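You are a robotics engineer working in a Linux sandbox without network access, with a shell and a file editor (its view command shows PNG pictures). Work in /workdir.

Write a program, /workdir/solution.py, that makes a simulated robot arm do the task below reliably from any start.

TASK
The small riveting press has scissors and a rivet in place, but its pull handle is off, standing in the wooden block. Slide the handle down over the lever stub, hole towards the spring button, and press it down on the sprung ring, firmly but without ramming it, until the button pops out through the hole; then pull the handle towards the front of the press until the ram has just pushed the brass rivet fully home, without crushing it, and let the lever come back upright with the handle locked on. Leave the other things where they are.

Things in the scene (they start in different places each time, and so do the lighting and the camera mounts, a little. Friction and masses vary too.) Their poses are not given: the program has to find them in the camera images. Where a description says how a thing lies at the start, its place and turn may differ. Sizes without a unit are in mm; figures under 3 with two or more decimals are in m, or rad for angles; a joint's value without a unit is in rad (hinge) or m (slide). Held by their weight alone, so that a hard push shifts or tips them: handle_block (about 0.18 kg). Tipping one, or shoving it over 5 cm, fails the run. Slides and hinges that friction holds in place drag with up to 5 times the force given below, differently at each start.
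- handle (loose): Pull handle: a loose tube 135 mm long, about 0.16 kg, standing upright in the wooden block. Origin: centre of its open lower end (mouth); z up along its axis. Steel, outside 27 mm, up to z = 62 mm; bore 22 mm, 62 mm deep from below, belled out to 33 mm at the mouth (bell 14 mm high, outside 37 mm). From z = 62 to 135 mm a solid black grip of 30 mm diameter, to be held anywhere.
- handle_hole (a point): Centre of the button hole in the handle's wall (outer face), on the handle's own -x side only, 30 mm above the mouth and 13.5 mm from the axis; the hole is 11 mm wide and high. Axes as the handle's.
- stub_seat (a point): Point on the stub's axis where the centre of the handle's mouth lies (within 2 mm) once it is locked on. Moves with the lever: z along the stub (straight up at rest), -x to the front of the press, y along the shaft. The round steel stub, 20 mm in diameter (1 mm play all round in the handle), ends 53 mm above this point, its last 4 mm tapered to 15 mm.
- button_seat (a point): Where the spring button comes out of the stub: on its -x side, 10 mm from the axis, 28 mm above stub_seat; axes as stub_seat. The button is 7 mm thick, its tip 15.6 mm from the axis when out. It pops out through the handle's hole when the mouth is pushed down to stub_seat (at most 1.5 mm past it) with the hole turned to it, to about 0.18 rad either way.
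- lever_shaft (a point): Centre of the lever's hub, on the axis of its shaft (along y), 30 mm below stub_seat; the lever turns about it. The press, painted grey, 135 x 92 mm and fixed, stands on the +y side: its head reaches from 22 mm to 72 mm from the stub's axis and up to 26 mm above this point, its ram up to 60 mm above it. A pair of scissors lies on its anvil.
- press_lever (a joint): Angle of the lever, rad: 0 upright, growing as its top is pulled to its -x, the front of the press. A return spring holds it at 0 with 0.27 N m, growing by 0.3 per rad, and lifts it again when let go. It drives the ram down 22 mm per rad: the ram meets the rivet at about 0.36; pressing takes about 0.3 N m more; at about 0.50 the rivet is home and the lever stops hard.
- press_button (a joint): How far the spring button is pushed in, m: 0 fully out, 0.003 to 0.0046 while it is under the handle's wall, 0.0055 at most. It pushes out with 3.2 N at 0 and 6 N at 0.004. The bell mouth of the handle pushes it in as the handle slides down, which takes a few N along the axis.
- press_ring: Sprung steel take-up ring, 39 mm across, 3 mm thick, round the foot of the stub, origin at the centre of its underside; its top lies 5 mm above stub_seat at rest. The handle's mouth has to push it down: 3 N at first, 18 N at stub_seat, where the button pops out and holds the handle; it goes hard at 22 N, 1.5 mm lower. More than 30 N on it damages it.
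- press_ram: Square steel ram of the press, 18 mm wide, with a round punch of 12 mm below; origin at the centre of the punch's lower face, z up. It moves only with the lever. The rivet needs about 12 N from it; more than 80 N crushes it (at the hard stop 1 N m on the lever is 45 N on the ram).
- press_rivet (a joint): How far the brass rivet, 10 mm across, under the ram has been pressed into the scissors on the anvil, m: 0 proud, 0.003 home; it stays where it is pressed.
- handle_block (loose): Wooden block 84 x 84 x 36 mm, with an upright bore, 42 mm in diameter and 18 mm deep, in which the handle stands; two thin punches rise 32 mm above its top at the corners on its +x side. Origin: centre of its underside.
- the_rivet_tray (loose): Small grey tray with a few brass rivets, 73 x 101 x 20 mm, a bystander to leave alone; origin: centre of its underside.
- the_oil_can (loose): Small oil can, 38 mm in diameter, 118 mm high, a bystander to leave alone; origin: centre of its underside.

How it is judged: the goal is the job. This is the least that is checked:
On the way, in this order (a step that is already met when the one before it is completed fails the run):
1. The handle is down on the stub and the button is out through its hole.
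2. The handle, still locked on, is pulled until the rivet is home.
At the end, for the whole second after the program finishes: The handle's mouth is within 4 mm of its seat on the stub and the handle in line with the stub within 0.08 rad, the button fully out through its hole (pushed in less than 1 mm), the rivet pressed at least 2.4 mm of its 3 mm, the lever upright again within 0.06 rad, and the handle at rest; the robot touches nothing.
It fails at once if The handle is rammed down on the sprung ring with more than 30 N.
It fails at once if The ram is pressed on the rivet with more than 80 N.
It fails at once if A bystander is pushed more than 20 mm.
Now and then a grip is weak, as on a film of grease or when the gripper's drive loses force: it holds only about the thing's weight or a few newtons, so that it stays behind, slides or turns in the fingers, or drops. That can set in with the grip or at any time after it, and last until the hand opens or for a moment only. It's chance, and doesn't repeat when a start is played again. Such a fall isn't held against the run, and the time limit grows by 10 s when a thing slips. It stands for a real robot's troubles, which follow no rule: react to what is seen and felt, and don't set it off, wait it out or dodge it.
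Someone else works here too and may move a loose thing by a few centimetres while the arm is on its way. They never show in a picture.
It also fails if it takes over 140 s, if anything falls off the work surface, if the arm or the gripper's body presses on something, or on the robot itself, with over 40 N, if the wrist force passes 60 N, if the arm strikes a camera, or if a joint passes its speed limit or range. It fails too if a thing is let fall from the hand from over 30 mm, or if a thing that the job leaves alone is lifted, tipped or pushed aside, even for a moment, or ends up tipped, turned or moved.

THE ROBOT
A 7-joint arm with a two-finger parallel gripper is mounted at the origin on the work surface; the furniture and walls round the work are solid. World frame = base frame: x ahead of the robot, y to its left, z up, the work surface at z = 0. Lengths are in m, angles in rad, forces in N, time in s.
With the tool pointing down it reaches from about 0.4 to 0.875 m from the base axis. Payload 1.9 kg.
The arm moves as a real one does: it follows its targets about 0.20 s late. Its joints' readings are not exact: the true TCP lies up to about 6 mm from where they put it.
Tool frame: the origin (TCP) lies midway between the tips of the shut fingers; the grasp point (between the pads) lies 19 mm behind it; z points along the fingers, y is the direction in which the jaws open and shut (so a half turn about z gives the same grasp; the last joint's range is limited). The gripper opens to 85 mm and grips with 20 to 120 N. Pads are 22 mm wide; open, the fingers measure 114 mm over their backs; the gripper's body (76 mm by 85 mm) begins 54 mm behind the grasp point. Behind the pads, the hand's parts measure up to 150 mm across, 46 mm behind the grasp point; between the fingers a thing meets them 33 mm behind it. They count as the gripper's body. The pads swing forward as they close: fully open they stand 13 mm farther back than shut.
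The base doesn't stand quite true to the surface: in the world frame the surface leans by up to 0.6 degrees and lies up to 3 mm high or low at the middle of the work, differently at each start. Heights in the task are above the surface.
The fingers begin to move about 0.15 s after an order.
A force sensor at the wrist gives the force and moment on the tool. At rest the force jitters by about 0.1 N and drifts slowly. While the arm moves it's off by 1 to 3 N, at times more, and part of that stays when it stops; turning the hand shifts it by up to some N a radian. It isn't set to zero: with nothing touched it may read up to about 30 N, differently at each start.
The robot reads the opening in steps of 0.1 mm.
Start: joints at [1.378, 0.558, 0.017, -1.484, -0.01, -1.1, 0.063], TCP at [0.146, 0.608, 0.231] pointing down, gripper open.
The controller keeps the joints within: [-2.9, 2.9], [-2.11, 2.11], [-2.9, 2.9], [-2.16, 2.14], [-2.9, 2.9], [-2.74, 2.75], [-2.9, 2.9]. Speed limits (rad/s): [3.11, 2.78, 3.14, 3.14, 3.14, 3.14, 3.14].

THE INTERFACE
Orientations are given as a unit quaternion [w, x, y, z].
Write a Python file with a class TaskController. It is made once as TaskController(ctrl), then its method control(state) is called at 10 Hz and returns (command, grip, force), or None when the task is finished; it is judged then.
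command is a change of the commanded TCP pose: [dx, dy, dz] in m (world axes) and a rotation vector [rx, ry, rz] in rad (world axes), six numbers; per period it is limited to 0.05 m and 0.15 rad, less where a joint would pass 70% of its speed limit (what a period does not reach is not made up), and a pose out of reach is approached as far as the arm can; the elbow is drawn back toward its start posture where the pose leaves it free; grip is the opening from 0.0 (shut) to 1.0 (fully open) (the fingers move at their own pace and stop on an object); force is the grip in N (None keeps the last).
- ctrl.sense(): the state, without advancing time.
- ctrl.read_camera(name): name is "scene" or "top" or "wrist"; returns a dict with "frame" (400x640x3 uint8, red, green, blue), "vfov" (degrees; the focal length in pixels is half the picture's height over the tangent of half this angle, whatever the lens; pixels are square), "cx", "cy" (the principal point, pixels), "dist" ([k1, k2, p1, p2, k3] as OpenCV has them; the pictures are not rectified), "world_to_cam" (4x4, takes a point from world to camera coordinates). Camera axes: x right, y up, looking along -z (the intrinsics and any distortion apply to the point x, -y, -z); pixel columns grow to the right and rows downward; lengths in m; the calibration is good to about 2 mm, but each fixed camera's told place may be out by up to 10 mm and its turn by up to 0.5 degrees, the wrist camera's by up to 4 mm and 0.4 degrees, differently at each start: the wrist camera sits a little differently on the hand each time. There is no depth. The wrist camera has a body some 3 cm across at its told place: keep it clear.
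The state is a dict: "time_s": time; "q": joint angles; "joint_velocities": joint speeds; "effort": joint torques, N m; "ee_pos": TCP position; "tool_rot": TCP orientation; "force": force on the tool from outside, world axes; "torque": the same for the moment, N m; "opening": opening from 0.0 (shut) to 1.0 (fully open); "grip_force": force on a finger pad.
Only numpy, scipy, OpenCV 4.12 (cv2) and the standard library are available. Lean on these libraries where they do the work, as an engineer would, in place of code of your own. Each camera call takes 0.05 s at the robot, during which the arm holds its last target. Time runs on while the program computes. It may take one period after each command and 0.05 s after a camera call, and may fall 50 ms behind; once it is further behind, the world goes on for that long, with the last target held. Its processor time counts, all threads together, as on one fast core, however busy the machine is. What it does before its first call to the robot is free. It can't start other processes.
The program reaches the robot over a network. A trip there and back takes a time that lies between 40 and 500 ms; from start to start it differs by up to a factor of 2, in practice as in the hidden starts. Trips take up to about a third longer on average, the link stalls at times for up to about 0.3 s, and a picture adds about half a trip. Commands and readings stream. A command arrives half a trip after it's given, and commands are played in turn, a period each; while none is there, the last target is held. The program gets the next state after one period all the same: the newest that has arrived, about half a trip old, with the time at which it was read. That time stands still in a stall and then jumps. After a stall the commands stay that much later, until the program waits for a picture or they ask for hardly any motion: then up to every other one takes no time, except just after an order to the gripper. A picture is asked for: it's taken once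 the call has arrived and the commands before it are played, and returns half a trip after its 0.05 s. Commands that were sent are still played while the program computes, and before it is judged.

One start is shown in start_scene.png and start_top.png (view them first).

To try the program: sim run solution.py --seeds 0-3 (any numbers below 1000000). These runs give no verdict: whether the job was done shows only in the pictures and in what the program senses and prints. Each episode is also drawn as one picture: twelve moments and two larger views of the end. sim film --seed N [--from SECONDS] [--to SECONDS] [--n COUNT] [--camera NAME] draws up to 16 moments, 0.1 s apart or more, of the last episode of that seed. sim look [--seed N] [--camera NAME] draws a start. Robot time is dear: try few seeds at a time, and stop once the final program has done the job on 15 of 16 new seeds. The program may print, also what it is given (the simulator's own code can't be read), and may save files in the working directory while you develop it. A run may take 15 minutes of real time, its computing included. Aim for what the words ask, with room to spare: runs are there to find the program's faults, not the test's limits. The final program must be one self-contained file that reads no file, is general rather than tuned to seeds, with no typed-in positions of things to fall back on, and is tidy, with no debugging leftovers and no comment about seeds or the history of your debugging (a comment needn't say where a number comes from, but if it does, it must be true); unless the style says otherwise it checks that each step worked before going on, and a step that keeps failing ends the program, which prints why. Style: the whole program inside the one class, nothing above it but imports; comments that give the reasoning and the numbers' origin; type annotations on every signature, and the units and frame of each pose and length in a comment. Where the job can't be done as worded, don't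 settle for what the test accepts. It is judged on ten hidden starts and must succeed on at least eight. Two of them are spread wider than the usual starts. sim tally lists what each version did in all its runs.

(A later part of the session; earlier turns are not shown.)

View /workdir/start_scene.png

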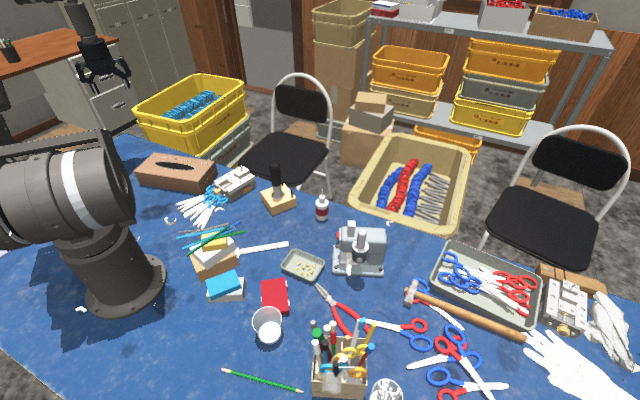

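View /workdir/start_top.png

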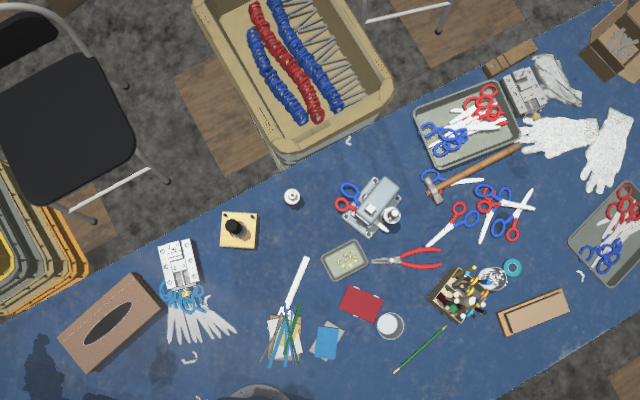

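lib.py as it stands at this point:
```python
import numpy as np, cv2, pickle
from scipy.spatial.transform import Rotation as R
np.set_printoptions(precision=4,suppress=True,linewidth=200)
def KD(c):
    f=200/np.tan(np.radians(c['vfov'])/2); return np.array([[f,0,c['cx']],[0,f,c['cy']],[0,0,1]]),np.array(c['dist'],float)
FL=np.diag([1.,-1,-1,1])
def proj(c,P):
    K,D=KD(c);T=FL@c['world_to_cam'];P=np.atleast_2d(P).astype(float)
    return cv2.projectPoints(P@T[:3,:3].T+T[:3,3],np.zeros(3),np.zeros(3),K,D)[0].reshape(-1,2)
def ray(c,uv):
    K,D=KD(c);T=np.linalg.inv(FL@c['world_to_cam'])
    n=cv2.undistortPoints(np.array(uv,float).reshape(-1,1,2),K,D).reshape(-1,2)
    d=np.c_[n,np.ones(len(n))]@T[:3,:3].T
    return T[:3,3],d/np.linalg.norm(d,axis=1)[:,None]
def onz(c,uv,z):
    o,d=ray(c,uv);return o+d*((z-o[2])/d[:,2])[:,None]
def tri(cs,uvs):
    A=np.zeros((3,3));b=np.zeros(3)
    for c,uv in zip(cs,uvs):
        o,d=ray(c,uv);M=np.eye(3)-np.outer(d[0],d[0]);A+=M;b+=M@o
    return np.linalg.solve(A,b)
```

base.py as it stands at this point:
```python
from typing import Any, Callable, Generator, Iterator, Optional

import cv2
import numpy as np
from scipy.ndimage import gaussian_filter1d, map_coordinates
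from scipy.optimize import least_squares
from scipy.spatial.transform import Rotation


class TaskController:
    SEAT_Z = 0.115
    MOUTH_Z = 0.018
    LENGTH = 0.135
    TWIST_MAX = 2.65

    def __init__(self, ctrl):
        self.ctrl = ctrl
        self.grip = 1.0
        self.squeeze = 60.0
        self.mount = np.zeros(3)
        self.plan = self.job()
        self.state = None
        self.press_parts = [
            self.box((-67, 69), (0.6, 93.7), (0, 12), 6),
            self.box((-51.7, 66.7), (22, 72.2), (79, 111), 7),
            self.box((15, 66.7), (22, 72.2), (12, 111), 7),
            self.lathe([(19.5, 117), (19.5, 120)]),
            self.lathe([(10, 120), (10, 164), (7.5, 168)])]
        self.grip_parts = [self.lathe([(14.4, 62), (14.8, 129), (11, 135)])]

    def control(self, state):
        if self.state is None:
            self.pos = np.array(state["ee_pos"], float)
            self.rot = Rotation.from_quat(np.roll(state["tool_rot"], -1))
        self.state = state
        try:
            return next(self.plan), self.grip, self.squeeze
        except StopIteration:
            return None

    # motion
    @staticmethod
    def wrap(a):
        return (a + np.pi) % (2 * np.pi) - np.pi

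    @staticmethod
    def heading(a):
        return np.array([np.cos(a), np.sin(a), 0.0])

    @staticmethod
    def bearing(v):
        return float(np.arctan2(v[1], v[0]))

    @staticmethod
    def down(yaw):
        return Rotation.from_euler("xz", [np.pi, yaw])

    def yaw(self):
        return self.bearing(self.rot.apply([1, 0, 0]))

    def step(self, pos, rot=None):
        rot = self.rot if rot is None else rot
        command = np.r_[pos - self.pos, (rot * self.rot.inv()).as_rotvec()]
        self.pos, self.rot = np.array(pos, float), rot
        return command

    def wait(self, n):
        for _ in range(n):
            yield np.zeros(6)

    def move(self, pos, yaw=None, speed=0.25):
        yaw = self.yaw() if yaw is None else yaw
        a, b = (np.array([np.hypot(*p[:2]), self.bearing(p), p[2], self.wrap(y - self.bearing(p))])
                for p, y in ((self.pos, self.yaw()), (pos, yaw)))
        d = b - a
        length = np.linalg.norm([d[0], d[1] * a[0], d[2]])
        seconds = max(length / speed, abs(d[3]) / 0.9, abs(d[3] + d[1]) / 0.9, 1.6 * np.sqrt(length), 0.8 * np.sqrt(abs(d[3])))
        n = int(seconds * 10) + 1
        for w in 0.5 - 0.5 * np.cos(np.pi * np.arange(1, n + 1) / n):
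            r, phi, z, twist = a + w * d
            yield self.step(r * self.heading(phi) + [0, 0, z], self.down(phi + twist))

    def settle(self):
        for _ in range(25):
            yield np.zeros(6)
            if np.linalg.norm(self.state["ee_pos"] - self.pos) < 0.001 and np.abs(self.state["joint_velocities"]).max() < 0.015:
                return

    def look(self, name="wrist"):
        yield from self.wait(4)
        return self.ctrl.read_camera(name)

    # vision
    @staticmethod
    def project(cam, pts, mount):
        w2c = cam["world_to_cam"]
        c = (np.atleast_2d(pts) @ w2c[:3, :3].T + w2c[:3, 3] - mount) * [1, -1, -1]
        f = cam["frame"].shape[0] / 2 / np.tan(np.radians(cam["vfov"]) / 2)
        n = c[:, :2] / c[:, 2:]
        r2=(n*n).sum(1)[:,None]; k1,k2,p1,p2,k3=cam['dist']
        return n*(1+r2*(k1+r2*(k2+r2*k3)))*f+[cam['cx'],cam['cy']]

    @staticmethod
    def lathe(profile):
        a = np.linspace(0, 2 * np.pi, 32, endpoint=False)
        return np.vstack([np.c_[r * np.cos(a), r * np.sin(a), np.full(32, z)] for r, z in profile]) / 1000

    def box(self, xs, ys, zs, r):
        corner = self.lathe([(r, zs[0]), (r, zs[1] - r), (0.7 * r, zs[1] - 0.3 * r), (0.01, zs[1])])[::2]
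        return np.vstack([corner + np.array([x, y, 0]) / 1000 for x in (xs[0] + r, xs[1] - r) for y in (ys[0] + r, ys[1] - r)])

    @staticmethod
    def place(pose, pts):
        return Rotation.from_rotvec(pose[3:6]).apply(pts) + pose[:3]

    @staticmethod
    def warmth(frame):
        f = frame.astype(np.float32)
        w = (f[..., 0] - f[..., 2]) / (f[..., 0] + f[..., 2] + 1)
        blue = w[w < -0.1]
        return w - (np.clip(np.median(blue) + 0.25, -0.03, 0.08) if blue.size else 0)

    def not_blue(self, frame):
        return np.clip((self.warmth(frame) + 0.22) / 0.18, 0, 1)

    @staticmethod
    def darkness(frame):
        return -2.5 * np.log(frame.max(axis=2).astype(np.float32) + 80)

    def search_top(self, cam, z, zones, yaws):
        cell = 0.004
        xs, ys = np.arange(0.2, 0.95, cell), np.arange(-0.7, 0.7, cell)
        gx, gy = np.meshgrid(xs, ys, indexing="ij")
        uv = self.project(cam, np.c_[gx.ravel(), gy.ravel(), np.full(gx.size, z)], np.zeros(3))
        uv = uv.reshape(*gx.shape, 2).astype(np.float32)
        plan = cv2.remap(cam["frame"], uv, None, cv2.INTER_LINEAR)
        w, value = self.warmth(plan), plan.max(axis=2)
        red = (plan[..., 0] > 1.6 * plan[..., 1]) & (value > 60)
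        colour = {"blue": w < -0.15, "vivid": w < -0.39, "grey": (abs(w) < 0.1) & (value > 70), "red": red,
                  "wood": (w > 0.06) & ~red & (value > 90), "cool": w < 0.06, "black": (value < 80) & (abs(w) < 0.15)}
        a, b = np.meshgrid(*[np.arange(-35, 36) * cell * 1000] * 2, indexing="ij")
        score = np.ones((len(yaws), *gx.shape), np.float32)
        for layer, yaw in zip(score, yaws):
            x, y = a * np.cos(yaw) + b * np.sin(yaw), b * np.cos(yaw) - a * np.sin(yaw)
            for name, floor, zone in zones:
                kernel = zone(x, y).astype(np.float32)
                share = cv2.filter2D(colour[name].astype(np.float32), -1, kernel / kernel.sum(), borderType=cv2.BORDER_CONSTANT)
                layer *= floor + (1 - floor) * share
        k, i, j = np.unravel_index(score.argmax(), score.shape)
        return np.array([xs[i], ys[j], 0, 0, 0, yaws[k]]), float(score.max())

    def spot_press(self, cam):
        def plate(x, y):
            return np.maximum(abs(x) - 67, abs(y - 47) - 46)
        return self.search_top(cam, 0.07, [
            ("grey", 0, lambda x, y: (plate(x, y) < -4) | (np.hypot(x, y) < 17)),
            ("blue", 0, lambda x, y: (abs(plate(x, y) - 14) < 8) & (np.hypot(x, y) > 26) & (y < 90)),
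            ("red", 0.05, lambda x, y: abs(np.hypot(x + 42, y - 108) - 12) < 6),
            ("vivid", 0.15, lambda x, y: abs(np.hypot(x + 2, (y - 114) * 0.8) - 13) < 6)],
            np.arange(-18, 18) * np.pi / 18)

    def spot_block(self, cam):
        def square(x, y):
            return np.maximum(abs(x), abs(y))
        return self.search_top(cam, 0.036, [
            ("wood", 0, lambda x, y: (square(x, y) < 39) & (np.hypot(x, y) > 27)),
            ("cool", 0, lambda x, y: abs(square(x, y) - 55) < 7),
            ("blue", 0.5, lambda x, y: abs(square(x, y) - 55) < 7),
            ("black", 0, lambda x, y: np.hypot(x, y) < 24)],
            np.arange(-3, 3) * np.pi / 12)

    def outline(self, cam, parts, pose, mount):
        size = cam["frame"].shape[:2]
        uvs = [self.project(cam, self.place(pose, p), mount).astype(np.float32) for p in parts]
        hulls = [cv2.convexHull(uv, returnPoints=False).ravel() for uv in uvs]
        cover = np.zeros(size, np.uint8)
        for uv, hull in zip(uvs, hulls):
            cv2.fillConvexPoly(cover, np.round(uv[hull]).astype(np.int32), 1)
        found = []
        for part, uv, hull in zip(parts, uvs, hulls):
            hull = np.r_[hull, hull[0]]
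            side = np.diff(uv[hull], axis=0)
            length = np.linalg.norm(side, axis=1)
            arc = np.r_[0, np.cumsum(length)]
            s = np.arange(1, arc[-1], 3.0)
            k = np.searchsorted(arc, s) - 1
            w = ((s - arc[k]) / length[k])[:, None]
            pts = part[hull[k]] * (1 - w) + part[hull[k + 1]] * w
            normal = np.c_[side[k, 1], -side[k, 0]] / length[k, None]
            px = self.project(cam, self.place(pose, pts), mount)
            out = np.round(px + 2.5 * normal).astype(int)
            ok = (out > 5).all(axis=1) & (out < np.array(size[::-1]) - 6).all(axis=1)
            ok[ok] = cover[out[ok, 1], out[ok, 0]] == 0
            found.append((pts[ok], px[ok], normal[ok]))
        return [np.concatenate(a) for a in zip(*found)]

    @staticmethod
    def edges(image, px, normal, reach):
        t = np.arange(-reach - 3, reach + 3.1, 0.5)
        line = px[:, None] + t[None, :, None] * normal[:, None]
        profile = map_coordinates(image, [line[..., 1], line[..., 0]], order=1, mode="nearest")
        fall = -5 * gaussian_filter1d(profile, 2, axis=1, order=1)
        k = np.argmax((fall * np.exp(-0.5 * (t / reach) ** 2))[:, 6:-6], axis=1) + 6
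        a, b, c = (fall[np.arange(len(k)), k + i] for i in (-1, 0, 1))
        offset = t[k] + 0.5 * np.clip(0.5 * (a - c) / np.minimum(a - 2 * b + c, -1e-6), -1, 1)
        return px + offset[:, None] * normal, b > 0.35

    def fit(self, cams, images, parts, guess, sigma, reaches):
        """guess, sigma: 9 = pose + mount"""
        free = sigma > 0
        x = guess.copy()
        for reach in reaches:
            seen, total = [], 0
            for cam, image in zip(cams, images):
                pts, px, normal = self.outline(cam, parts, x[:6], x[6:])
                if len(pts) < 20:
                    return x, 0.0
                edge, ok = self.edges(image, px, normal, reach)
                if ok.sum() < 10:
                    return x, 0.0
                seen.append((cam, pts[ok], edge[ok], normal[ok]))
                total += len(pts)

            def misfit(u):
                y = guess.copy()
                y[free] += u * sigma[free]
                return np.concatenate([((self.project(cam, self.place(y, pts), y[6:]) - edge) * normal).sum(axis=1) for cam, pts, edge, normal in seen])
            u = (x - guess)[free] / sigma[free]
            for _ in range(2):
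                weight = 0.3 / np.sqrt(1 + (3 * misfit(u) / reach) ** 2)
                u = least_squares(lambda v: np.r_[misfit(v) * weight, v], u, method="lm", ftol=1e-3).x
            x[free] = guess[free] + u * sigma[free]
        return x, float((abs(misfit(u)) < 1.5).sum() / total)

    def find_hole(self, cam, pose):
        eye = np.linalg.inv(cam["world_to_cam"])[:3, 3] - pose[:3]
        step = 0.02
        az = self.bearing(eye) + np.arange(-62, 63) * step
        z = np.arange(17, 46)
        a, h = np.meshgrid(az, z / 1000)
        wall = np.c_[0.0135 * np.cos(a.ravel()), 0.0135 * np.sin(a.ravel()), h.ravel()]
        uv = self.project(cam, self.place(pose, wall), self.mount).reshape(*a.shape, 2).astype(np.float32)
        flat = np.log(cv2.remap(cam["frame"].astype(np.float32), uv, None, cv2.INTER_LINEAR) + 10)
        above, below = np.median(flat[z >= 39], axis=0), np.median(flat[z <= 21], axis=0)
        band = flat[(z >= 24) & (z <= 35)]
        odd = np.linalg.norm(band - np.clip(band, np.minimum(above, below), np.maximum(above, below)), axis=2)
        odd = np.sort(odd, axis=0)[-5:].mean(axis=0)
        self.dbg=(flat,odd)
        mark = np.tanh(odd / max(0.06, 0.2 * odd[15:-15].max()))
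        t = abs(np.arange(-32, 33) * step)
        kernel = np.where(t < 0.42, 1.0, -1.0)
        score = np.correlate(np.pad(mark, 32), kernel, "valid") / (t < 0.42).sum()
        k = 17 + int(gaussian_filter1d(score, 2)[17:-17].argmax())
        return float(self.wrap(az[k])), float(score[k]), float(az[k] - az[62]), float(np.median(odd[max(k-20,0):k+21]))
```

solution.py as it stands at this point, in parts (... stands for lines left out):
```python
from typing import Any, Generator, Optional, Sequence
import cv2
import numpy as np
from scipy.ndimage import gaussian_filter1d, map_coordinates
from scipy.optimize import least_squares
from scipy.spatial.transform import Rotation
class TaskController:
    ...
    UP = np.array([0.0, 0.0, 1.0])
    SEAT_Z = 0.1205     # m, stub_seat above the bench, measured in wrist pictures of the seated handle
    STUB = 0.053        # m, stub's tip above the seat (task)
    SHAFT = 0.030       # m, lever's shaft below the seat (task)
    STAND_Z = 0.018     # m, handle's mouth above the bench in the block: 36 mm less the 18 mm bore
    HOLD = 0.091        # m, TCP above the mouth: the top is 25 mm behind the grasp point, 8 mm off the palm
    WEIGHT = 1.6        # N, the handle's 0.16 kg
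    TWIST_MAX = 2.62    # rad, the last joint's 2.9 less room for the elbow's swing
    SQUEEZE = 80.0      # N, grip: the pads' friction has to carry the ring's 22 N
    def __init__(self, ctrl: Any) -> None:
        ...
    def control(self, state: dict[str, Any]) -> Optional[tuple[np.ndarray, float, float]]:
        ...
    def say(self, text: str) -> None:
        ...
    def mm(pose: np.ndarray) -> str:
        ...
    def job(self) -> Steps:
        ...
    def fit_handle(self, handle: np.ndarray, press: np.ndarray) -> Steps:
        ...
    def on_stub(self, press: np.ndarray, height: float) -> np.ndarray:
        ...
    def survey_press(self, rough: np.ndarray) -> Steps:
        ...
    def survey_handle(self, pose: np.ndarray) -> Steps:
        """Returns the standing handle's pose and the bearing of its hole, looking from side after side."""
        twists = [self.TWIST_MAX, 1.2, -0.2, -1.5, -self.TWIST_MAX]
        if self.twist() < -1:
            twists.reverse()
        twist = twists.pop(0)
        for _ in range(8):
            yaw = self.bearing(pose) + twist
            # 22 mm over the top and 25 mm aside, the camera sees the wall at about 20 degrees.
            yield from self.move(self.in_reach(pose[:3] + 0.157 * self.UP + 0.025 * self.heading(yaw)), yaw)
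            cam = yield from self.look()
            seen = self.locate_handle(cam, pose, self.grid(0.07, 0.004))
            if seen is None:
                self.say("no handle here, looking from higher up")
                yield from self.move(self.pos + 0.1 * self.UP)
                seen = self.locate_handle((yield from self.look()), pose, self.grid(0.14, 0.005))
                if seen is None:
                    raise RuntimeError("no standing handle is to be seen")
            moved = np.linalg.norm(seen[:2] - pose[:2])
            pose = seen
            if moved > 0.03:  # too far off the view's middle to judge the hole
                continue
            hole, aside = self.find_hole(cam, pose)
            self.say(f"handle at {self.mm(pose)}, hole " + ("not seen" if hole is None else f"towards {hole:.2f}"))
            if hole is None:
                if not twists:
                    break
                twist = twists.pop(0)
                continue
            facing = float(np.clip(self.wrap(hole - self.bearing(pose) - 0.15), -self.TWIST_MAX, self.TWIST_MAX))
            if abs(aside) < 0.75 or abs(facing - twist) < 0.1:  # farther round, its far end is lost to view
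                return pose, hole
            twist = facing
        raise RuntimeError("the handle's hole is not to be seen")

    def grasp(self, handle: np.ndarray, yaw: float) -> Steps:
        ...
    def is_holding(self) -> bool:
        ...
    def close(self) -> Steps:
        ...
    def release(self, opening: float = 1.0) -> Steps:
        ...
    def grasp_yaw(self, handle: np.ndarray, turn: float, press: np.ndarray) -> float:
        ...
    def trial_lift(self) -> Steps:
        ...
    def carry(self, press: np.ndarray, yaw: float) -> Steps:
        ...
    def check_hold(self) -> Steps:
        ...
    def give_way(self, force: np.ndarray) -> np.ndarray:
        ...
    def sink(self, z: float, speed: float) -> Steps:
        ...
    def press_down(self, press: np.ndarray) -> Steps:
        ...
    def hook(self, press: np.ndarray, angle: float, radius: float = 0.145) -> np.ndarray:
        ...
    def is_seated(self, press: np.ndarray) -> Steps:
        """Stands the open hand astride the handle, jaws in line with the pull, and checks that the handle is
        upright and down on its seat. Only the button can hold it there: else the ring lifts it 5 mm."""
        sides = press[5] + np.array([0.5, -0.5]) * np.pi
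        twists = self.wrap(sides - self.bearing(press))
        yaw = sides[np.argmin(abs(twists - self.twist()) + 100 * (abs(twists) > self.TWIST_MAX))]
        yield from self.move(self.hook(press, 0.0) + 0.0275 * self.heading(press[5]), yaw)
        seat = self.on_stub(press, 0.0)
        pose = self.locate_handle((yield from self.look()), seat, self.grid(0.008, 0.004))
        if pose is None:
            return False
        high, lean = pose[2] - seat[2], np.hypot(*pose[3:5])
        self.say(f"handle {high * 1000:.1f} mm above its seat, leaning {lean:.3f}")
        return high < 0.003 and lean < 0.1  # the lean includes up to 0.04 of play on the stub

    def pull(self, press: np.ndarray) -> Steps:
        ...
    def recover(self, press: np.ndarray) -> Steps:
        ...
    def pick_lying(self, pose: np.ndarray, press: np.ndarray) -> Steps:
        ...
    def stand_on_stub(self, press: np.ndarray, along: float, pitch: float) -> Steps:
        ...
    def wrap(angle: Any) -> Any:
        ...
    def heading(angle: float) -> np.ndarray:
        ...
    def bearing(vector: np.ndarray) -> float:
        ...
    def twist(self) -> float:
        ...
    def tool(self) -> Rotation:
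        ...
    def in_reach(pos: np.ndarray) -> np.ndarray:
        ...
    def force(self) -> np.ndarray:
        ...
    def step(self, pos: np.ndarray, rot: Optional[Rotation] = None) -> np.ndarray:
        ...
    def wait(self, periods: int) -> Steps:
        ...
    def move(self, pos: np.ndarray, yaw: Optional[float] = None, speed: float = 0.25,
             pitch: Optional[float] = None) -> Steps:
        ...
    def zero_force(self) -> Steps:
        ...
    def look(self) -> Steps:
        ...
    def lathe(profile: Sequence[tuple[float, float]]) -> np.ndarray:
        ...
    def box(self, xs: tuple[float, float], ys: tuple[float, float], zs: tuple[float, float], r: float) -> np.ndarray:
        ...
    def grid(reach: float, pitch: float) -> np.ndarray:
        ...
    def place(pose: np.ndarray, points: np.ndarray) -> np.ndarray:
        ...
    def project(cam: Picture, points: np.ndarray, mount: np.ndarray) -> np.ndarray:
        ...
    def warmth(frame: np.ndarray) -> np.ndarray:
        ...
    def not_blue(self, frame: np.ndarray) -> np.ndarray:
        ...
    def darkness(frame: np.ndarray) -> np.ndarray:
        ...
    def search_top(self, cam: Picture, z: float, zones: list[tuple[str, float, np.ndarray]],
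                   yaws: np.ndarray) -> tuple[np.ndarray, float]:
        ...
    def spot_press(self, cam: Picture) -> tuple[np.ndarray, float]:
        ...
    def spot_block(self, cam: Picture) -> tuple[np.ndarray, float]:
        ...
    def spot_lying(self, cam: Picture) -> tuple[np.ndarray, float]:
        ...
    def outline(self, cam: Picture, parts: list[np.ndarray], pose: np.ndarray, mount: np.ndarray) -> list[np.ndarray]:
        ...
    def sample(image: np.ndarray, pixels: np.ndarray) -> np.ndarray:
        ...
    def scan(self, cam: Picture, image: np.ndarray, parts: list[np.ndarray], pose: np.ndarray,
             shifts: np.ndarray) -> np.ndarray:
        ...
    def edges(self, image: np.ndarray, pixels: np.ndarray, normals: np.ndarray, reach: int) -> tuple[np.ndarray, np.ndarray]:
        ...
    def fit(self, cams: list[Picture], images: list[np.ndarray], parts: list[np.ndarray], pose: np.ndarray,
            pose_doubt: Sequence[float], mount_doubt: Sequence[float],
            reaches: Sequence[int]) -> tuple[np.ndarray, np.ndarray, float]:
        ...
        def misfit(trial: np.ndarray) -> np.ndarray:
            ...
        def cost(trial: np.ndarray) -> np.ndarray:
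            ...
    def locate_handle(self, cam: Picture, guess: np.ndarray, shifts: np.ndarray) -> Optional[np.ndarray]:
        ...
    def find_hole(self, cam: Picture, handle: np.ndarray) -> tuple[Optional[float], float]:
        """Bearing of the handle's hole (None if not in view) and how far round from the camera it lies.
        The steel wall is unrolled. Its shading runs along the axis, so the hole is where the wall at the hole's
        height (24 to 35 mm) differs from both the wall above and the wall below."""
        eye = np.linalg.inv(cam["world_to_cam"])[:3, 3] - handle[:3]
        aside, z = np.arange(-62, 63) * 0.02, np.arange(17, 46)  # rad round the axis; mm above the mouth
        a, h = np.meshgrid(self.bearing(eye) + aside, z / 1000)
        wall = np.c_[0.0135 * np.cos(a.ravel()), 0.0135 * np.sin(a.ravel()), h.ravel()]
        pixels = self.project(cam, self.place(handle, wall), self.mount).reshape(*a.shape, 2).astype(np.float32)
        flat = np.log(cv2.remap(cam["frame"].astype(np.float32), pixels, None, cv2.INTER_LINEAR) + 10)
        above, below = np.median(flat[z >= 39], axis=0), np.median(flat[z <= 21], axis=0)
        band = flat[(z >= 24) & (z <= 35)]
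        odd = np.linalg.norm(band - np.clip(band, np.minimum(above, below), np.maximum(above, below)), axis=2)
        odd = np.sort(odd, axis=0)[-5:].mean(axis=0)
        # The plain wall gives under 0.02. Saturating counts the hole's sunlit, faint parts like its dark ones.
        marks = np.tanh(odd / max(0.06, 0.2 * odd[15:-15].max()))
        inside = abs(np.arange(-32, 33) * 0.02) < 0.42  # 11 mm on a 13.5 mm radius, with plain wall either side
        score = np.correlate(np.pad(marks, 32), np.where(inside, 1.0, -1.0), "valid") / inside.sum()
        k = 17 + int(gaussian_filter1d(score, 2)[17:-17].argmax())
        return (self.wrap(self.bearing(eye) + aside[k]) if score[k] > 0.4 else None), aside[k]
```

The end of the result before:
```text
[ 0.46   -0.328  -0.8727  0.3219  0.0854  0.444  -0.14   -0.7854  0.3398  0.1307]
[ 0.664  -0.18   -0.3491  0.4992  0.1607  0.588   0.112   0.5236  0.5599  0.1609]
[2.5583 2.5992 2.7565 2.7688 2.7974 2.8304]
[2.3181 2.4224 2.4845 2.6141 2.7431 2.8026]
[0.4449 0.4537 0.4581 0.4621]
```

```bash
cd /workdir; cat > g12.py <<'E'
from lib import *
import solution,glob,re
src=open('solution.py').read().replace("        # The plain wall gives","        self.dbg=(flat,odd)\n        # The plain wall gives")
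ns={};exec(src,ns);v=ns['TaskController'](None);ims=[]
for f in sorted(glob.glob('d/r_*')):
    log,P,said=pickle.load(open(f,'rb'));out=[]
    for c in P[3:]:
        if c['name']!='wrist' or not (.15<c['pos'][2]<.19 or .27<c['pos'][2]<.295): continue
        v.mount=c['mount'];z=c['pos'][2]
        g=np.r_[c['pos'][:2],z-.157,0,0,0]
        h=v.locate_handle(c,g,v.grid(.05,.004))
        if h is None or abs(h[2]-g[2])>.008: continue
        a,s=v.find_hole(c,h)
        if a is None: continue
        out.append((round(a,2),round(s,2)))
        fl,odd=v.dbg;im=np.zeros((60,250,3),np.uint8)
        cv2.polylines(im,[np.c_[np.arange(125)*2,59-odd*60].astype(np.int32)],False,(255,255,255))
        im=np.vstack([cv2.resize(np.exp(fl[::-1,:,::-1])-10,(250,87)).astype(np.uint8),im]);x=int((s/.02+62)*2)
        for d in (-42,42): cv2.line(im,(x+d,0),(x+d,147),(0,255,255))
        cv2.putText(im,f[4:-3]+' %.2f'%a,(2,100),0,.4,(0,255,0));ims.append(im)
    print(f,out)
ims+=[ims[0]*0]*(-len(ims)%6)
cv2.imwrite('m.png',np.vstack([np.hstack(ims[i:i+6]) for i in range(0,len(ims),6)]))
E
python3 g12.py
```

View /workdir/m.png

```text
d/r_10819.pk [(np.float64(-2.98), np.float64(0.84)), (np.float64(-2.98), np.float64(0.82))]
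d/r_1258.pk [(np.float64(3.05), np.float64(0.86))]
d/r_145.pk [(np.float64(2.59), np.float64(0.22))]
d/r_1932.pk [(np.float64(2.59), np.float64(0.42))]
d/r_1991.pk [(np.float64(2.85), np.float64(0.44)), (np.float64(0.76), np.float64(0.26))]
d/r_2296.pk [(np.float64(3.14), np.float64(0.64))]
d/r_2724.pk [(np.float64(-2.93), np.float64(0.88))]
d/r_316.pk [(np.float64(2.52), np.float64(0.2))]
d/r_3271.pk [(np.float64(-3.11), np.float64(0.88)), (np.float64(-3.0), np.float64(0.88)), (np.float64(-2.9), np.float64(-0.06))]
d/r_3446.pk [(np.float64(2.8), np.float64(0.46))]
d/r_3875.pk [(np.float64(-3.13), np.float64(0.9)), (np.float64(-2.74), np.float64(0.24))]
d/r_4304.pk [(np.float64(3.12), np.float64(0.66))]
d/r_4353.pk [(np.float64(-3.04), np.float64(0.72)), (np.float64(2.43), np.float64(0.4))]
d/r_4589.pk [(np.float64(2.82), np.float64(0.68)), (np.float64(2.79), np.float64(0.52))]
d/r_4682.pk [(np.float64(-2.97), np.float64(0.86)), (np.float64(-2.65), np.float64(0.18))]
d/r_5306.pk [(np.float64(-3.11), np.float64(0.88))]
d/r_6429.pk [(np.float64(3.06), np.float64(0.6))]
d/r_9164.pk [(np.float64(2.86), np.float64(0.58)), (np.float64(1.92), np.float64(-0.1))]
d/r_9599.pk [(np.float64(-2.96), np.float64(0.84)), (np.float64(2.35), np.float64(0.32))]
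```

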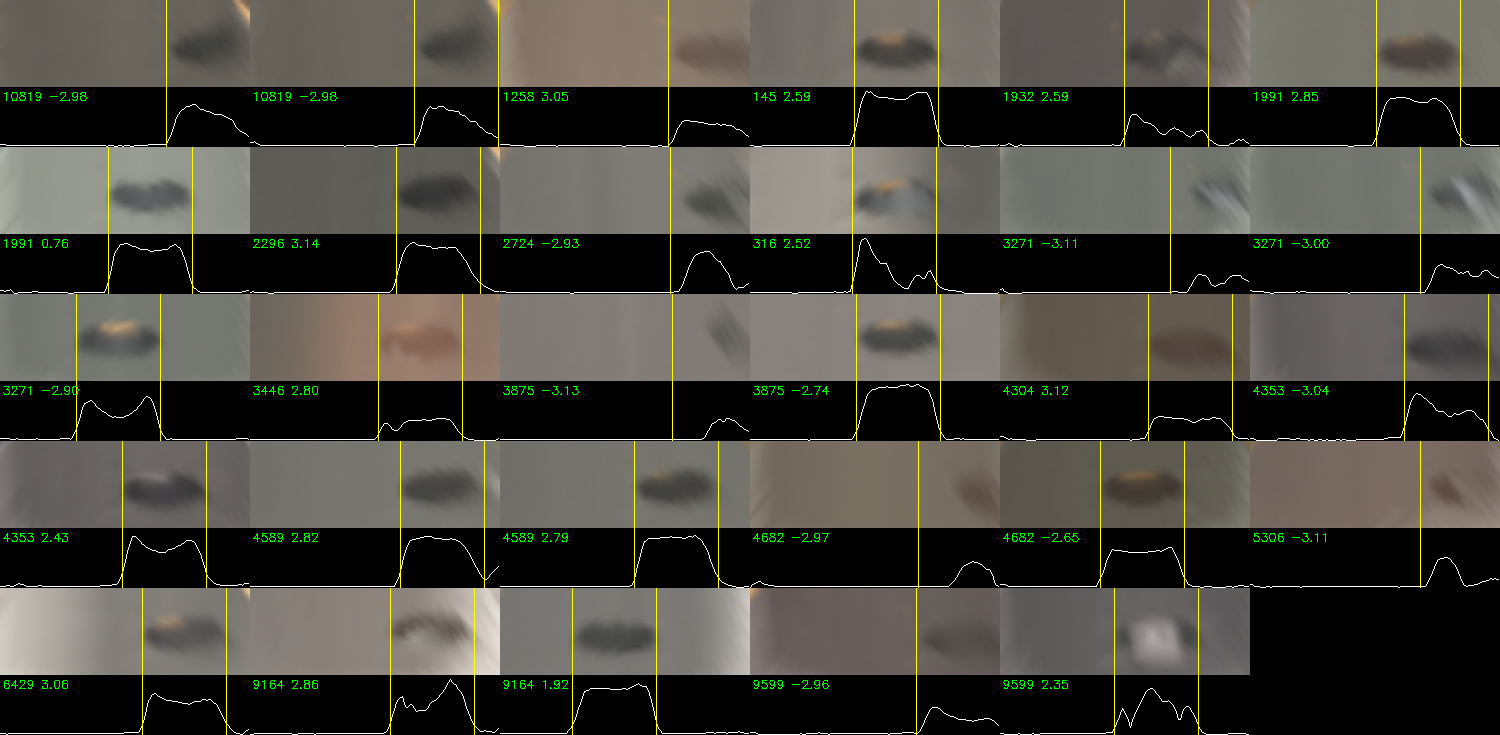

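```bash
cd /workdir; python3 - <<'E'
s=open('solution.py').read()
def rep(a,b):
    global s
    assert s.count(a)==1,a
    s=s.replace(a,b)
def between(a,b,new):
    global s
    i=s.index(a);j=s.index(b,i);s=s[:i]+new+s[j:]
between("            facing = float(","        raise RuntimeError(\"the handle's hole",'''            if abs(aside) < 0.75:  # farther round, the hole's far end is lost to view
                return pose, hole
            # The camera sits 17 mm off the hand's middle, which turns its view by 0.18 rad.
            twist = np.clip(self.wrap(hole - self.bearing(pose) + 0.18), -self.TWIST_MAX, self.TWIST_MAX)
''')
rep("return high < 0.003 and","return high < 0.0025 and")
open('solution.py','w').write(s)
E
sed -n 1,440p solution.py; awk 'length>120{print FILENAME": "FNR}' solution.py
```

```text
from typing import Any, Generator, Optional, Sequence

import cv2
import numpy as np
from scipy.ndimage import gaussian_filter1d, map_coordinates
from scipy.optimize import least_squares
from scipy.spatial.transform import Rotation


class TaskController:
    """Locks the pull handle on to the riveting press and sets the rivet.

    The job is one generator that yields a command each period, so that it reads from top to bottom.
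    Lengths are in m, angles in rad, forces in N, all in the world frame, unless a comment says otherwise.
    A 'pose' is [x, y, z, rotation vector] of a thing in the world. The handle's origin is the centre of its
    mouth; the press's lies on the bench under the stub, with the lever's axes.
    The tool points down. Its 'yaw' is the bearing of its x axis, the side that the wrist camera is on; its
    'twist' is the yaw less the TCP's bearing from the base, which is about the last joint's angle, negated.
    Only to stand a fallen handle up does it get a 'pitch' about the jaws' axis, which raises its x axis.

    An order shows in the readings up to about 1 s later (network, servo lag), so each contact is approached
    at a speed at which one more second of travel does no harm.
    """

    Steps = Generator[np.ndarray, None, Any]  # yields commands, may return a result
    Picture = dict[str, Any]                  # as read_camera returns it

    UP = np.array([0.0, 0.0, 1.0])
    SEAT_Z = 0.1205     # m, stub_seat above the bench, measured in wrist pictures of the seated handle
    STUB = 0.053        # m, stub's tip above the seat (task)
    SHAFT = 0.030       # m, lever's shaft below the seat (task)
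    STAND_Z = 0.018     # m, handle's mouth above the bench in the block: 36 mm less the 18 mm bore
    HOLD = 0.091        # m, TCP above the mouth: the top is 25 mm behind the grasp point, 8 mm off the palm
    WEIGHT = 1.6        # N, the handle's 0.16 kg
    TWIST_MAX = 2.62    # rad, the last joint's 2.9 less room for the elbow's swing
    SQUEEZE = 80.0      # N, grip: the pads' friction has to carry the ring's 22 N

    def __init__(self, ctrl: Any) -> None:
        self.ctrl = ctrl
        self.state: dict[str, Any] = {}
        self.fresh = True                # whether the state is newer than the one before
        self.pos = np.zeros(3)           # m, world: commanded TCP position
        self.rot = Rotation.identity()   # world: commanded tool orientation
        self.pitch = 0.0                 # rad, commanded
        self.grip = 1.0
        self.firm = False                # whether the present grip has been firm
        self.squeeze = self.SQUEEZE      # N
        self.hold = self.HOLD            # m, TCP above the held handle's mouth; grows if the handle slides
        self.bias = np.zeros(3)          # N, world: force reading with nothing touched
        self.mount = np.zeros(3)         # m, camera axes: true less told place of the wrist camera
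        # Convex parts in mm, in each thing's own frame: the task's sizes, completed from wrist pictures.
        self.press_parts = [
            self.box((-67.3, 69), (1.2, 94.2), (0, 12), 6),      # base plate
            self.box((-51, 66), (22, 72), (83, 115), 7),         # head
            self.box((15, 66), (22, 72), (12, 115), 7),          # column
            self.lathe([(19.6, 121), (19.6, 124)]),              # ring
            self.lathe([(10, 124), (10, 168), (7.5, 172)])]      # stub
        self.grip_parts = [self.lathe([(14.4, 62), (14.8, 129), (11, 135)])]  # the handle's black grip
        self.plan = self.job()

    def control(self, state: dict[str, Any]) -> Optional[tuple[np.ndarray, float, float]]:
        if not self.state:
            self.state = state
            self.pos, self.rot = np.array(state["ee_pos"], float), self.tool()
        self.fresh = state["time_s"] != self.state.get("time_s")
        self.state = state
        if self.firm and not self.is_holding():
            self.squeeze = 120.0  # a grip that is felt to weaken gets all the force there is
        try:
            return next(self.plan), self.grip, self.squeeze
        except StopIteration:
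            return None
        except RuntimeError as why:
            self.say(f"giving up: {why}")
            return None

    def say(self, text: str) -> None:
        print(f"{self.state['time_s']:6.1f} s  {text}")

    @staticmethod
    def mm(pose: np.ndarray) -> str:
        return "[{:.1f} {:.1f} {:.1f}] mm".format(*pose[:3] * 1000)

    # ---------------------------------------------------------------- the job

    def job(self) -> Steps:
        top = self.ctrl.read_camera("top")
        (press, _), (block, _) = self.spot_press(top), self.spot_block(top)
        press = yield from self.survey_press(press)
        handle = np.r_[block[:2], press[2] + self.STAND_Z, 0, 0, 0]
        yield from self.fit_handle(handle, press)
        yield from self.pull(press)
        if not (yield from self.is_seated(press)):
            raise RuntimeError("the handle did not come back upright and seated")
        yield from self.move(self.pos + 0.06 * self.UP)
        self.say("done")

    def fit_handle(self, handle: np.ndarray, press: np.ndarray) -> Steps:
        """Locks the handle on. Each round starts by looking at the handle where it stands, in the block or on
        the stub, so whatever went wrong in one round is made good by the next."""
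        offsets = [0.0, 0.0, 0.25, -0.25]  # rad; after two full presses in vain, try either side of the hole
        for _ in range(7):
            handle, hole = yield from self.survey_handle(handle)
            turn = self.wrap(press[5] + np.pi - hole) + offsets[0]
            yaw = self.grasp_yaw(handle, turn, press)
            if not (yield from self.grasp(handle, yaw)):
                continue
            if np.linalg.norm(handle[:2] - press[:2]) < 0.02:
                yield from self.move(self.pos, yaw + turn)
            elif not (yield from self.trial_lift()):
                continue
            elif not (yield from self.carry(press, yaw + turn)):
                handle = yield from self.recover(press)
                continue
            if (yield from self.press_down(press)):
                offsets.pop(0)
            yield from self.move(self.pos + 0.003 * self.UP)
            yield from self.release()
            if (yield from self.is_seated(press)):
                return
            if not offsets:
                break
            handle = self.on_stub(press, 0.005)
            yield from self.move(self.pos + 0.04 * self.UP)
        raise RuntimeError("the handle could not be locked on the stub")

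    def on_stub(self, press: np.ndarray, height: float) -> np.ndarray:
        """Pose of a handle on the stub, its mouth `height` (m) above the seat."""
        return np.r_[press[:3] + (self.SEAT_Z + height) * self.UP, 0, 0, 0]

    def survey_press(self, rough: np.ndarray) -> Steps:
        """Returns the press's pose. Two views 2.2 rad apart also tell the wrist camera's mounting error,
        which turns with the hand while the press does not."""
        pose = rough
        for _ in range(2):
            twist = self.wrap(pose[5] - self.bearing(pose))
            cams = []
            for turn in (0.0, 2.2 if twist < 0.4 else -2.2):
                yaw = pose[5] + turn
                # 58 mm over the stub and 30 mm back, the whole press shows clear of the fingers.
                yield from self.move(self.in_reach(np.r_[pose[:2], 0.23] - 0.03 * self.heading(yaw)), yaw)
                cams.append((yield from self.look()))
            images = [self.not_blue(cam["frame"]) for cam in cams]
            pose = self.scan(cams[0], images[0], self.press_parts, pose, self.grid(0.04, 0.004))
            pose, mount, share = self.fit(cams, images, self.press_parts, pose, [0.02, 0.02, 0.006, 0, 0, 0.2],
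                                          [0.003, 0.003, 0.002], (30, 20, 12, 6, 3, 3))
            self.say(f"press at {self.mm(pose)}, turned {pose[5]:.2f}, outline matched {share:.2f}")
            if share > 0.5:  # about 0.8 is usual: the scissors and bolts are not in the model
                self.mount = mount
                return pose
        raise RuntimeError("the wrist camera does not find the press")

    def survey_handle(self, pose: np.ndarray) -> Steps:
        """Returns the standing handle's pose and the bearing of its hole, looking from side after side."""
        twists = [self.TWIST_MAX, 1.2, -0.2, -1.5, -self.TWIST_MAX]
        if self.twist() < -1:
            twists.reverse()
        twist = twists.pop(0)
        for _ in range(8):
            yaw = self.bearing(pose) + twist
            # 22 mm over the top and 25 mm aside, the camera sees the wall at about 20 degrees.
            yield from self.move(self.in_reach(pose[:3] + 0.157 * self.UP + 0.025 * self.heading(yaw)), yaw)
            cam = yield from self.look()
            seen = self.locate_handle(cam, pose, self.grid(0.07, 0.004))
            if seen is None:
                self.say("no handle here, looking from higher up")
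                yield from self.move(self.pos + 0.1 * self.UP)
                seen = self.locate_handle((yield from self.look()), pose, self.grid(0.14, 0.005))
                if seen is None:
                    raise RuntimeError("no standing handle is to be seen")
            moved = np.linalg.norm(seen[:2] - pose[:2])
            pose = seen
            if moved > 0.03:  # too far off the view's middle to judge the hole
                continue
            hole, aside = self.find_hole(cam, pose)
            self.say(f"handle at {self.mm(pose)}, hole " + ("not seen" if hole is None else f"towards {hole:.2f}"))
            if hole is None:
                if not twists:
                    break
                twist = twists.pop(0)
                continue
            if abs(aside) < 0.75:  # farther round, the hole's far end is lost to view
                return pose, hole
            # The camera sits 17 mm off the hand's middle, which turns its view by 0.18 rad.
            twist = np.clip(self.wrap(hole - self.bearing(pose) + 0.18), -self.TWIST_MAX, self.TWIST_MAX)
        raise RuntimeError("the handle's hole is not to be seen")

    def grasp(self, handle: np.ndarray, yaw: float) -> Steps:
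        """Grips the standing handle from above. Returns False, with the hand open and clear, if it has been
        moved or is not gripped firmly."""
        hold = self.place(handle, self.HOLD * self.UP)
        # One look just above it and one astride it, as someone may have moved it since.
        for height, speed in ((0.05, 0.25), (0.0, 0.08)):
            yield from self.move(hold + height * self.UP, yaw, speed)
            seen = self.locate_handle((yield from self.look()), handle, self.grid(0.012, 0.004))
            if seen is None or np.linalg.norm(self.place(seen, self.HOLD * self.UP)[:2] - hold[:2]) > 0.004:
                break
        else:
            yield from self.zero_force()
            self.bias -= self.WEIGHT * self.UP
            self.hold = self.HOLD
            if (yield from self.close()):
                return True
        self.say("the handle has moved, or the grip is not firm")
        yield from self.release()
        yield from self.move(self.pos + 0.06 * self.UP)
        return False

    def is_holding(self) -> bool:
        """The 30 mm grip reads 0.33 of the full opening, and a sound grip all but the ordered force."""
        return 0.28 < self.state["opening"] < 0.4 and self.state["grip_force"] > 0.8 * self.SQUEEZE

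    def close(self) -> Steps:
        """Shuts the fingers. Returns whether they hold the handle's grip firmly."""
        self.grip = 0.0
        for _ in range(25):
            yield from self.wait(1)
            if self.is_holding():
                self.firm = True
                break
        return self.firm

    def release(self, opening: float = 1.0) -> Steps:
        self.grip, self.firm, self.squeeze = opening, False, self.SQUEEZE
        for _ in range(25):
            yield from self.wait(1)
            if self.state["opening"] > min(opening - 0.03, 0.6):
                return
        raise RuntimeError("the gripper does not open")

    def grasp_yaw(self, handle: np.ndarray, turn: float, press: np.ndarray) -> float:
        """The yaw to grip at, so that the hand can turn the handle by `turn` on the way to the stub and has
        the least turning to do. The handle is round, so any yaw grips it."""
        here = np.linspace(-self.TWIST_MAX, self.TWIST_MAX, 105)
        there = self.wrap(here + self.bearing(handle) + turn - self.bearing(press))
        cost = abs(here - self.twist()) + 1.5 * abs(there - here) + 0.5 * abs(there) + 100 * (abs(there) > 2.4)
        return float(here[cost.argmin()] + self.bearing(handle))

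    def trial_lift(self) -> Steps:
        """Lifts the handle 12 mm, still inside the 18 mm bore, where a poor grip costs nothing. Returns whether
        it came along; if not, it is put down and the hand is open and clear."""
        yield from self.move(self.pos + 0.012 * self.UP, speed=0.03)
        if (yield from self.check_hold()) and self.hold == self.HOLD and self.is_holding():
            return True
        self.say("the grip is weak, gripping anew")
        yield from self.move(self.pos - 0.01 * self.UP, speed=0.03)
        yield from self.release()
        yield from self.move(self.pos + 0.06 * self.UP)
        return False

    def carry(self, press: np.ndarray, yaw: float) -> Steps:
        """Brings the handle over the stub, turning the hand to yaw, and slides it half on. Returns False if it
        was lost on the way."""
        seat = press[2] + self.SEAT_Z
        high = seat + self.STUB + self.HOLD + 0.035  # the stub is the highest thing on the way; 35 mm for sliding
        yield from self.move(np.r_[self.pos[:2], high], speed=0.15)
        yield from self.move(np.r_[press[:2], high], yaw, speed=0.2)
        if not (yield from self.check_hold()):
            return False
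        yield from self.move(np.r_[press[:2], seat + self.STUB + self.hold + 0.006], speed=0.06)
        yield from self.zero_force()
        yield from self.sink(seat + self.hold + 0.026, 0.012)
        return (yield from self.check_hold())  # a handle that has slid would meet the ring early

    def check_hold(self) -> Steps:
        """Measures how low the handle hangs in the fingers. Returns whether it is there at all."""
        cam = yield from self.look()
        image = self.darkness(cam["frame"])
        axis = self.tool().apply([0, 0, -1])
        held = np.r_[self.state["ee_pos"] - self.HOLD * axis, np.cross(self.UP, axis)]
        pose = self.scan(cam, image, self.grip_parts, held, np.outer(np.arange(-0.036, 0.007, 0.002), axis))
        pose, _, share = self.fit([cam], [image], self.grip_parts, pose, [0.001, 0.001, 0.003, 0.004, 0.004, 0],
                                  [0, 0, 0], (8, 5, 3))
        slid = held[2] - pose[2] - 0.0015  # a handle that has not slid reads 1.5 mm, give or take as much
        # About 0.6 of the outline is usual: the black fingers hide the rest.
        if share < 0.3 or not 0.25 < self.state["opening"] < 0.45:
            self.say("the handle is not in the hand")
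            return False
        self.say(f"in hand: slid {slid * 1000:.1f} mm, outline matched {share:.2f}")
        self.hold = self.HOLD + (slid if slid > 0.0035 else 0.0)
        return True

    def give_way(self, force: np.ndarray) -> np.ndarray:
        """A sideways step (m, world) that eases a side force beyond the 2.5 N or so that the button causes.
        0.03 mm per N is slow enough for the lag at the arm's stiffness of a few N/mm. It stops 2 mm ahead of
        the arm, whose joints stick under load, so that no jerk is stored up."""
        step = 3e-5 * np.clip(force - np.clip(force, -2.5, 2.5), -6, 6) * [1, 1, 0]
        return step * ((self.pos - self.state["ee_pos"]) * np.sign(step) < 0.002)

    def sink(self, z: float, speed: float) -> Steps:
        """Slides the handle down the stub until the TCP is at height z (m). Pushing the button in takes
        about 4 N; at twice that it stops short, and leaves the rest to press_down."""
        while self.pos[2] > z and self.force()[2] < 9:
            force = self.force()
            down = 0.1 * speed * (1.0 if np.hypot(*force[:2]) < 8 else 0.2)
            yield self.step(self.pos + (self.give_way(force) - down * self.UP) * self.fresh)

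    def press_down(self, press: np.ndarray) -> Steps:
        """Presses on the ring (3 N/mm), slower as the force grows, up to 19.5 N; the lag adds up to 2 N. That
        is past the 18 N at the seat and short of the 22 N at which the ring goes hard. Returns whether the
        force was reached: it is not if the fingers slide down the grip instead."""
        seat = press[2] + self.SEAT_Z
        yield from self.sink(seat + self.hold + 0.008, 0.009)
        while self.force()[2] < 19.5:
            force, mouth = self.force(), self.state["ee_pos"][2] - self.hold
            if mouth < seat - (0.002 if force[2] < 10 else 0.006) or self.pos[2] - self.hold < seat - 0.014:
                self.say(f"the fingers slide at {force[2]:.1f} N")
                return False
            speed = np.interp(force[2], [7, 12, 16], [0.002, 0.001, 0.0005])
            yield self.step(self.pos + (self.give_way(force) - 0.1 * speed * self.UP) * self.fresh)
        yield from self.wait(8)
        # The mouth is now about 1 mm below the seat: a second measure of its height, as good as the camera's.
        felt = self.state["ee_pos"][2] - self.hold + 0.001 - seat
        self.say(f"pressed with {self.force()[2]:.1f} N, seat felt {felt * 1000:.1f} mm above where it was seen")
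        if abs(felt) < 0.003:
            press[2] += felt / 2
        return True

    def hook(self, press: np.ndarray, angle: float, radius: float = 0.145) -> np.ndarray:
        """TCP (m, world) at which the open hand's rear fingertip touches the back of the grip, `radius` (m)
        along the lever from its shaft, with the lever at `angle`. That fingertip is 42.5 mm aside of the
        TCP and 13 mm above it; the grip's radius is 15 mm."""
        front = -self.heading(press[5])
        along = np.sin(angle) * front + np.cos(angle) * self.UP
        ahead = np.cos(angle) * front - np.sin(angle) * self.UP
        shaft = press[:3] + (self.SEAT_Z - self.SHAFT) * self.UP
        return shaft + radius * along - 0.015 * ahead + 0.0425 * front - 0.013 * self.UP

    def is_seated(self, press: np.ndarray) -> Steps:
        """Stands the open hand astride the handle, jaws in line with the pull, and checks that the handle is
        upright and down on its seat. Only the button can hold it there: else the ring lifts it 5 mm."""
        sides = press[5] + np.array([0.5, -0.5]) * np.pi
        twists = self.wrap(sides - self.bearing(press))
        yaw = sides[np.argmin(abs(twists - self.twist()) + 100 * (abs(twists) > self.TWIST_MAX))]
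        yield from self.move(self.hook(press, 0.0) + 0.0275 * self.heading(press[5]), yaw)
        seat = self.on_stub(press, 0.0)
        pose = self.locate_handle((yield from self.look()), seat, self.grid(0.008, 0.004))
        if pose is None:
            return False
        high, lean = pose[2] - seat[2], np.hypot(*pose[3:5])
        self.say(f"handle {high * 1000:.1f} mm above its seat, leaning {lean:.3f}")
        return high < 0.0025 and lean < 0.1  # the lean includes up to 0.04 of play on the stub

    def pull(self, press: np.ndarray) -> Steps:
        """Draws the handle forward with the rear finger until the lever's hard stop is felt, and leads it
        back. A hand clamped on it would have to tilt with it, which folds the elbow past its range; the
        upright hand also keeps the force sensor's zero."""
        front = -self.heading(press[5])
        shaft = press[:3] + (self.SEAT_Z - self.SHAFT) * self.UP
        angle, radius = -0.03, 0.145
        yield from self.move(self.hook(press, angle))
        yield from self.zero_force()
        trace = []  # (lever angle, moment on the lever in N m)
        while True:
            tip = self.state["ee_pos"] - 0.0425 * front + 0.013 * self.UP - shaft
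            force = -self.force()
            now = np.arctan2(tip @ front, tip[2]) + np.arcsin(0.015 / radius)
            if self.fresh:
                trace.append((now, tip[2] * (force @ front) - (tip @ front) * force[2]))
            angles, moments = np.array(trace or [(now, 0.0)]).T
            moment = np.median(moments[-3:])
            # With the handle's play, the rivet is met at about 0.38 and the stop at 0.52 to 0.58.
            # In between the moment is
            # level; the stop shows as a rise over that level, whatever the rivet's friction.
            level = moments[(angles > 0.42) & (angles < 0.49)]
            if now > 0.5 and len(level) and moment > np.median(level) + 0.25:
                home = True
                break
            # 1.8 N m less the spring's 0.35 is 65 N on the ram, short of the 80 N that crush the rivet.
            if moment > 1.8 or angle > 0.66:
                home = False
                break
            if self.fresh:
                # The moment climbs 30 N m/rad at the stop: at 0.012 rad/s the lag adds 0.35 N m, or 16 N.
                angle += 0.1 * np.interp(angle, [0.28, 0.36, 0.47, 0.5], [0.15, 0.05, 0.04, 0.012])
                radius -= 1e-5 * np.clip(force @ tip / radius, -5, 5)  # so that the finger does not rub along
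            yield self.step(self.hook(press, angle, radius))
        yield from self.wait(5)
        self.say(f"lever at {now:.3f} with {moment:.2f} N m")
        while angle > -0.03:
            angle -= 0.018
            yield self.step(self.hook(press, angle, radius))
        if not home:
            raise RuntimeError("the lever's stop was not felt where the rivet is home")

    # ---------------------------------------------------------------- a dropped handle

    def recover(self, press: np.ndarray) -> Steps:
        """Finds a handle that has left the hand and, if it lies, stands it on the stub. Returns where it stands."""
        high = press[2] + self.SEAT_Z + 0.2  # clear of a handle on the stub, even one stopped by the button
        places = np.vstack([self.grid(0.012, 0.004) + z * self.UP for z in np.arange(0, 0.036, 0.005)])
        yield from self.release()
        for _ in range(3):
            yield from self.move(np.r_[self.pos[:2], high])
            yield from self.move(np.r_[press[:2], high])
            handle = self.locate_handle((yield from self.look()), self.on_stub(press, 0.0), places)
            if handle is not None:
                return handle
            # The arm swings aside, out of the top camera's way.
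            aside = self.bearing(press) + 1.2
            yield from self.move(0.5 * self.heading(aside) + high * self.UP, aside + self.twist() / 2, speed=0.3)
            yield from self.wait(4)
            top = self.ctrl.read_camera("top")
            lying, score = self.spot_lying(top)
            if score < 0.45:  # the clutter scores up to 0.4
                block, score = self.spot_block(top)
                if score < 0.22:  # up to 0.16 with no handle in the block
                    raise RuntimeError("the dropped handle is not to be seen in the open on the bench")
                return np.r_[block[:2], press[2] + self.STAND_Z, 0, 0, 0]
            picked = yield from self.pick_lying(np.r_[lying[:2], press[2], lying[3:]], press)
            if picked is not None:
                yield from self.stand_on_stub(press, *picked)
        raise RuntimeError("the dropped handle could not be stood up")

    def pick_lying(self, pose: np.ndarray, press: np.ndarray) -> Steps:
        """Picks the lying handle up across its grip. Its pose has the origin on the bench under the mouth, and x
        towards its top. Returns how far (m) from the mouth it is held and the pitch that stands it up, or
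        None if it is not in the hand."""
        sign = 1 if abs(self.wrap(pose[5] - self.bearing(pose))) < self.TWIST_MAX - 0.25 else -1
        flip = 0.0 if sign > 0 else np.pi
        # Resting on its bell (radius 18.5 mm) and its grip (15 mm), the axis slopes by 0.027.
        stand_up = np.pi / 2 + 0.027
        parts = [Rotation.from_euler("y", stand_up).apply(self.grip_parts[0]) + 0.0185 * self.UP]
        yield from self.move(self.place(pose, np.array([0.095 - 0.04 * sign, 0, self.pos[2]])), pose[5] + flip)
        cam = yield from self.look()
        image = self.darkness(cam["frame"])
        pose = self.scan(cam, image, parts, pose, self.grid(0.04, 0.004))
        pose, _, share = self.fit([cam], [image], parts, pose, [0.02, 0.02, 0.001, 0, 0, 0.2], [0, 0, 0], (10, 6, 3, 3))
        self.say(f"handle lies at {self.mm(pose)}, towards {pose[5]:.2f}, outline matched {share:.2f}")
        if share < 0.8:
            raise RuntimeError("the dropped handle does not lie flat on the bench")
        # The fingers, half open, come down 21 to 36 mm from the axis, and need bare bench there.
        prints = np.array([[x, y, 0] for x in range(-12, 13, 4) for y in (-38, -33, -28, -23, 23, 28, 33, 38)]) / 1000
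        taken = self.not_blue(cam["frame"]) > 0.6
        crowding, along = min((self.sample(taken * 1.0, self.project(cam, self.place(pose, prints + [x, 0, 0]), self.mount)).mean(), x)
                              for x in (0.078, 0.09, 0.102, 0.114))
        grip = self.place(pose, np.array([along, 0, 0.005]))
        if crowding > 0.15 or self.in_reach(grip)[2] > grip[2]:
            raise RuntimeError("the dropped handle lies too near other things or the base to be gripped")
        yield from self.release(0.5)
solution.py: 435
solution.py: 718
```

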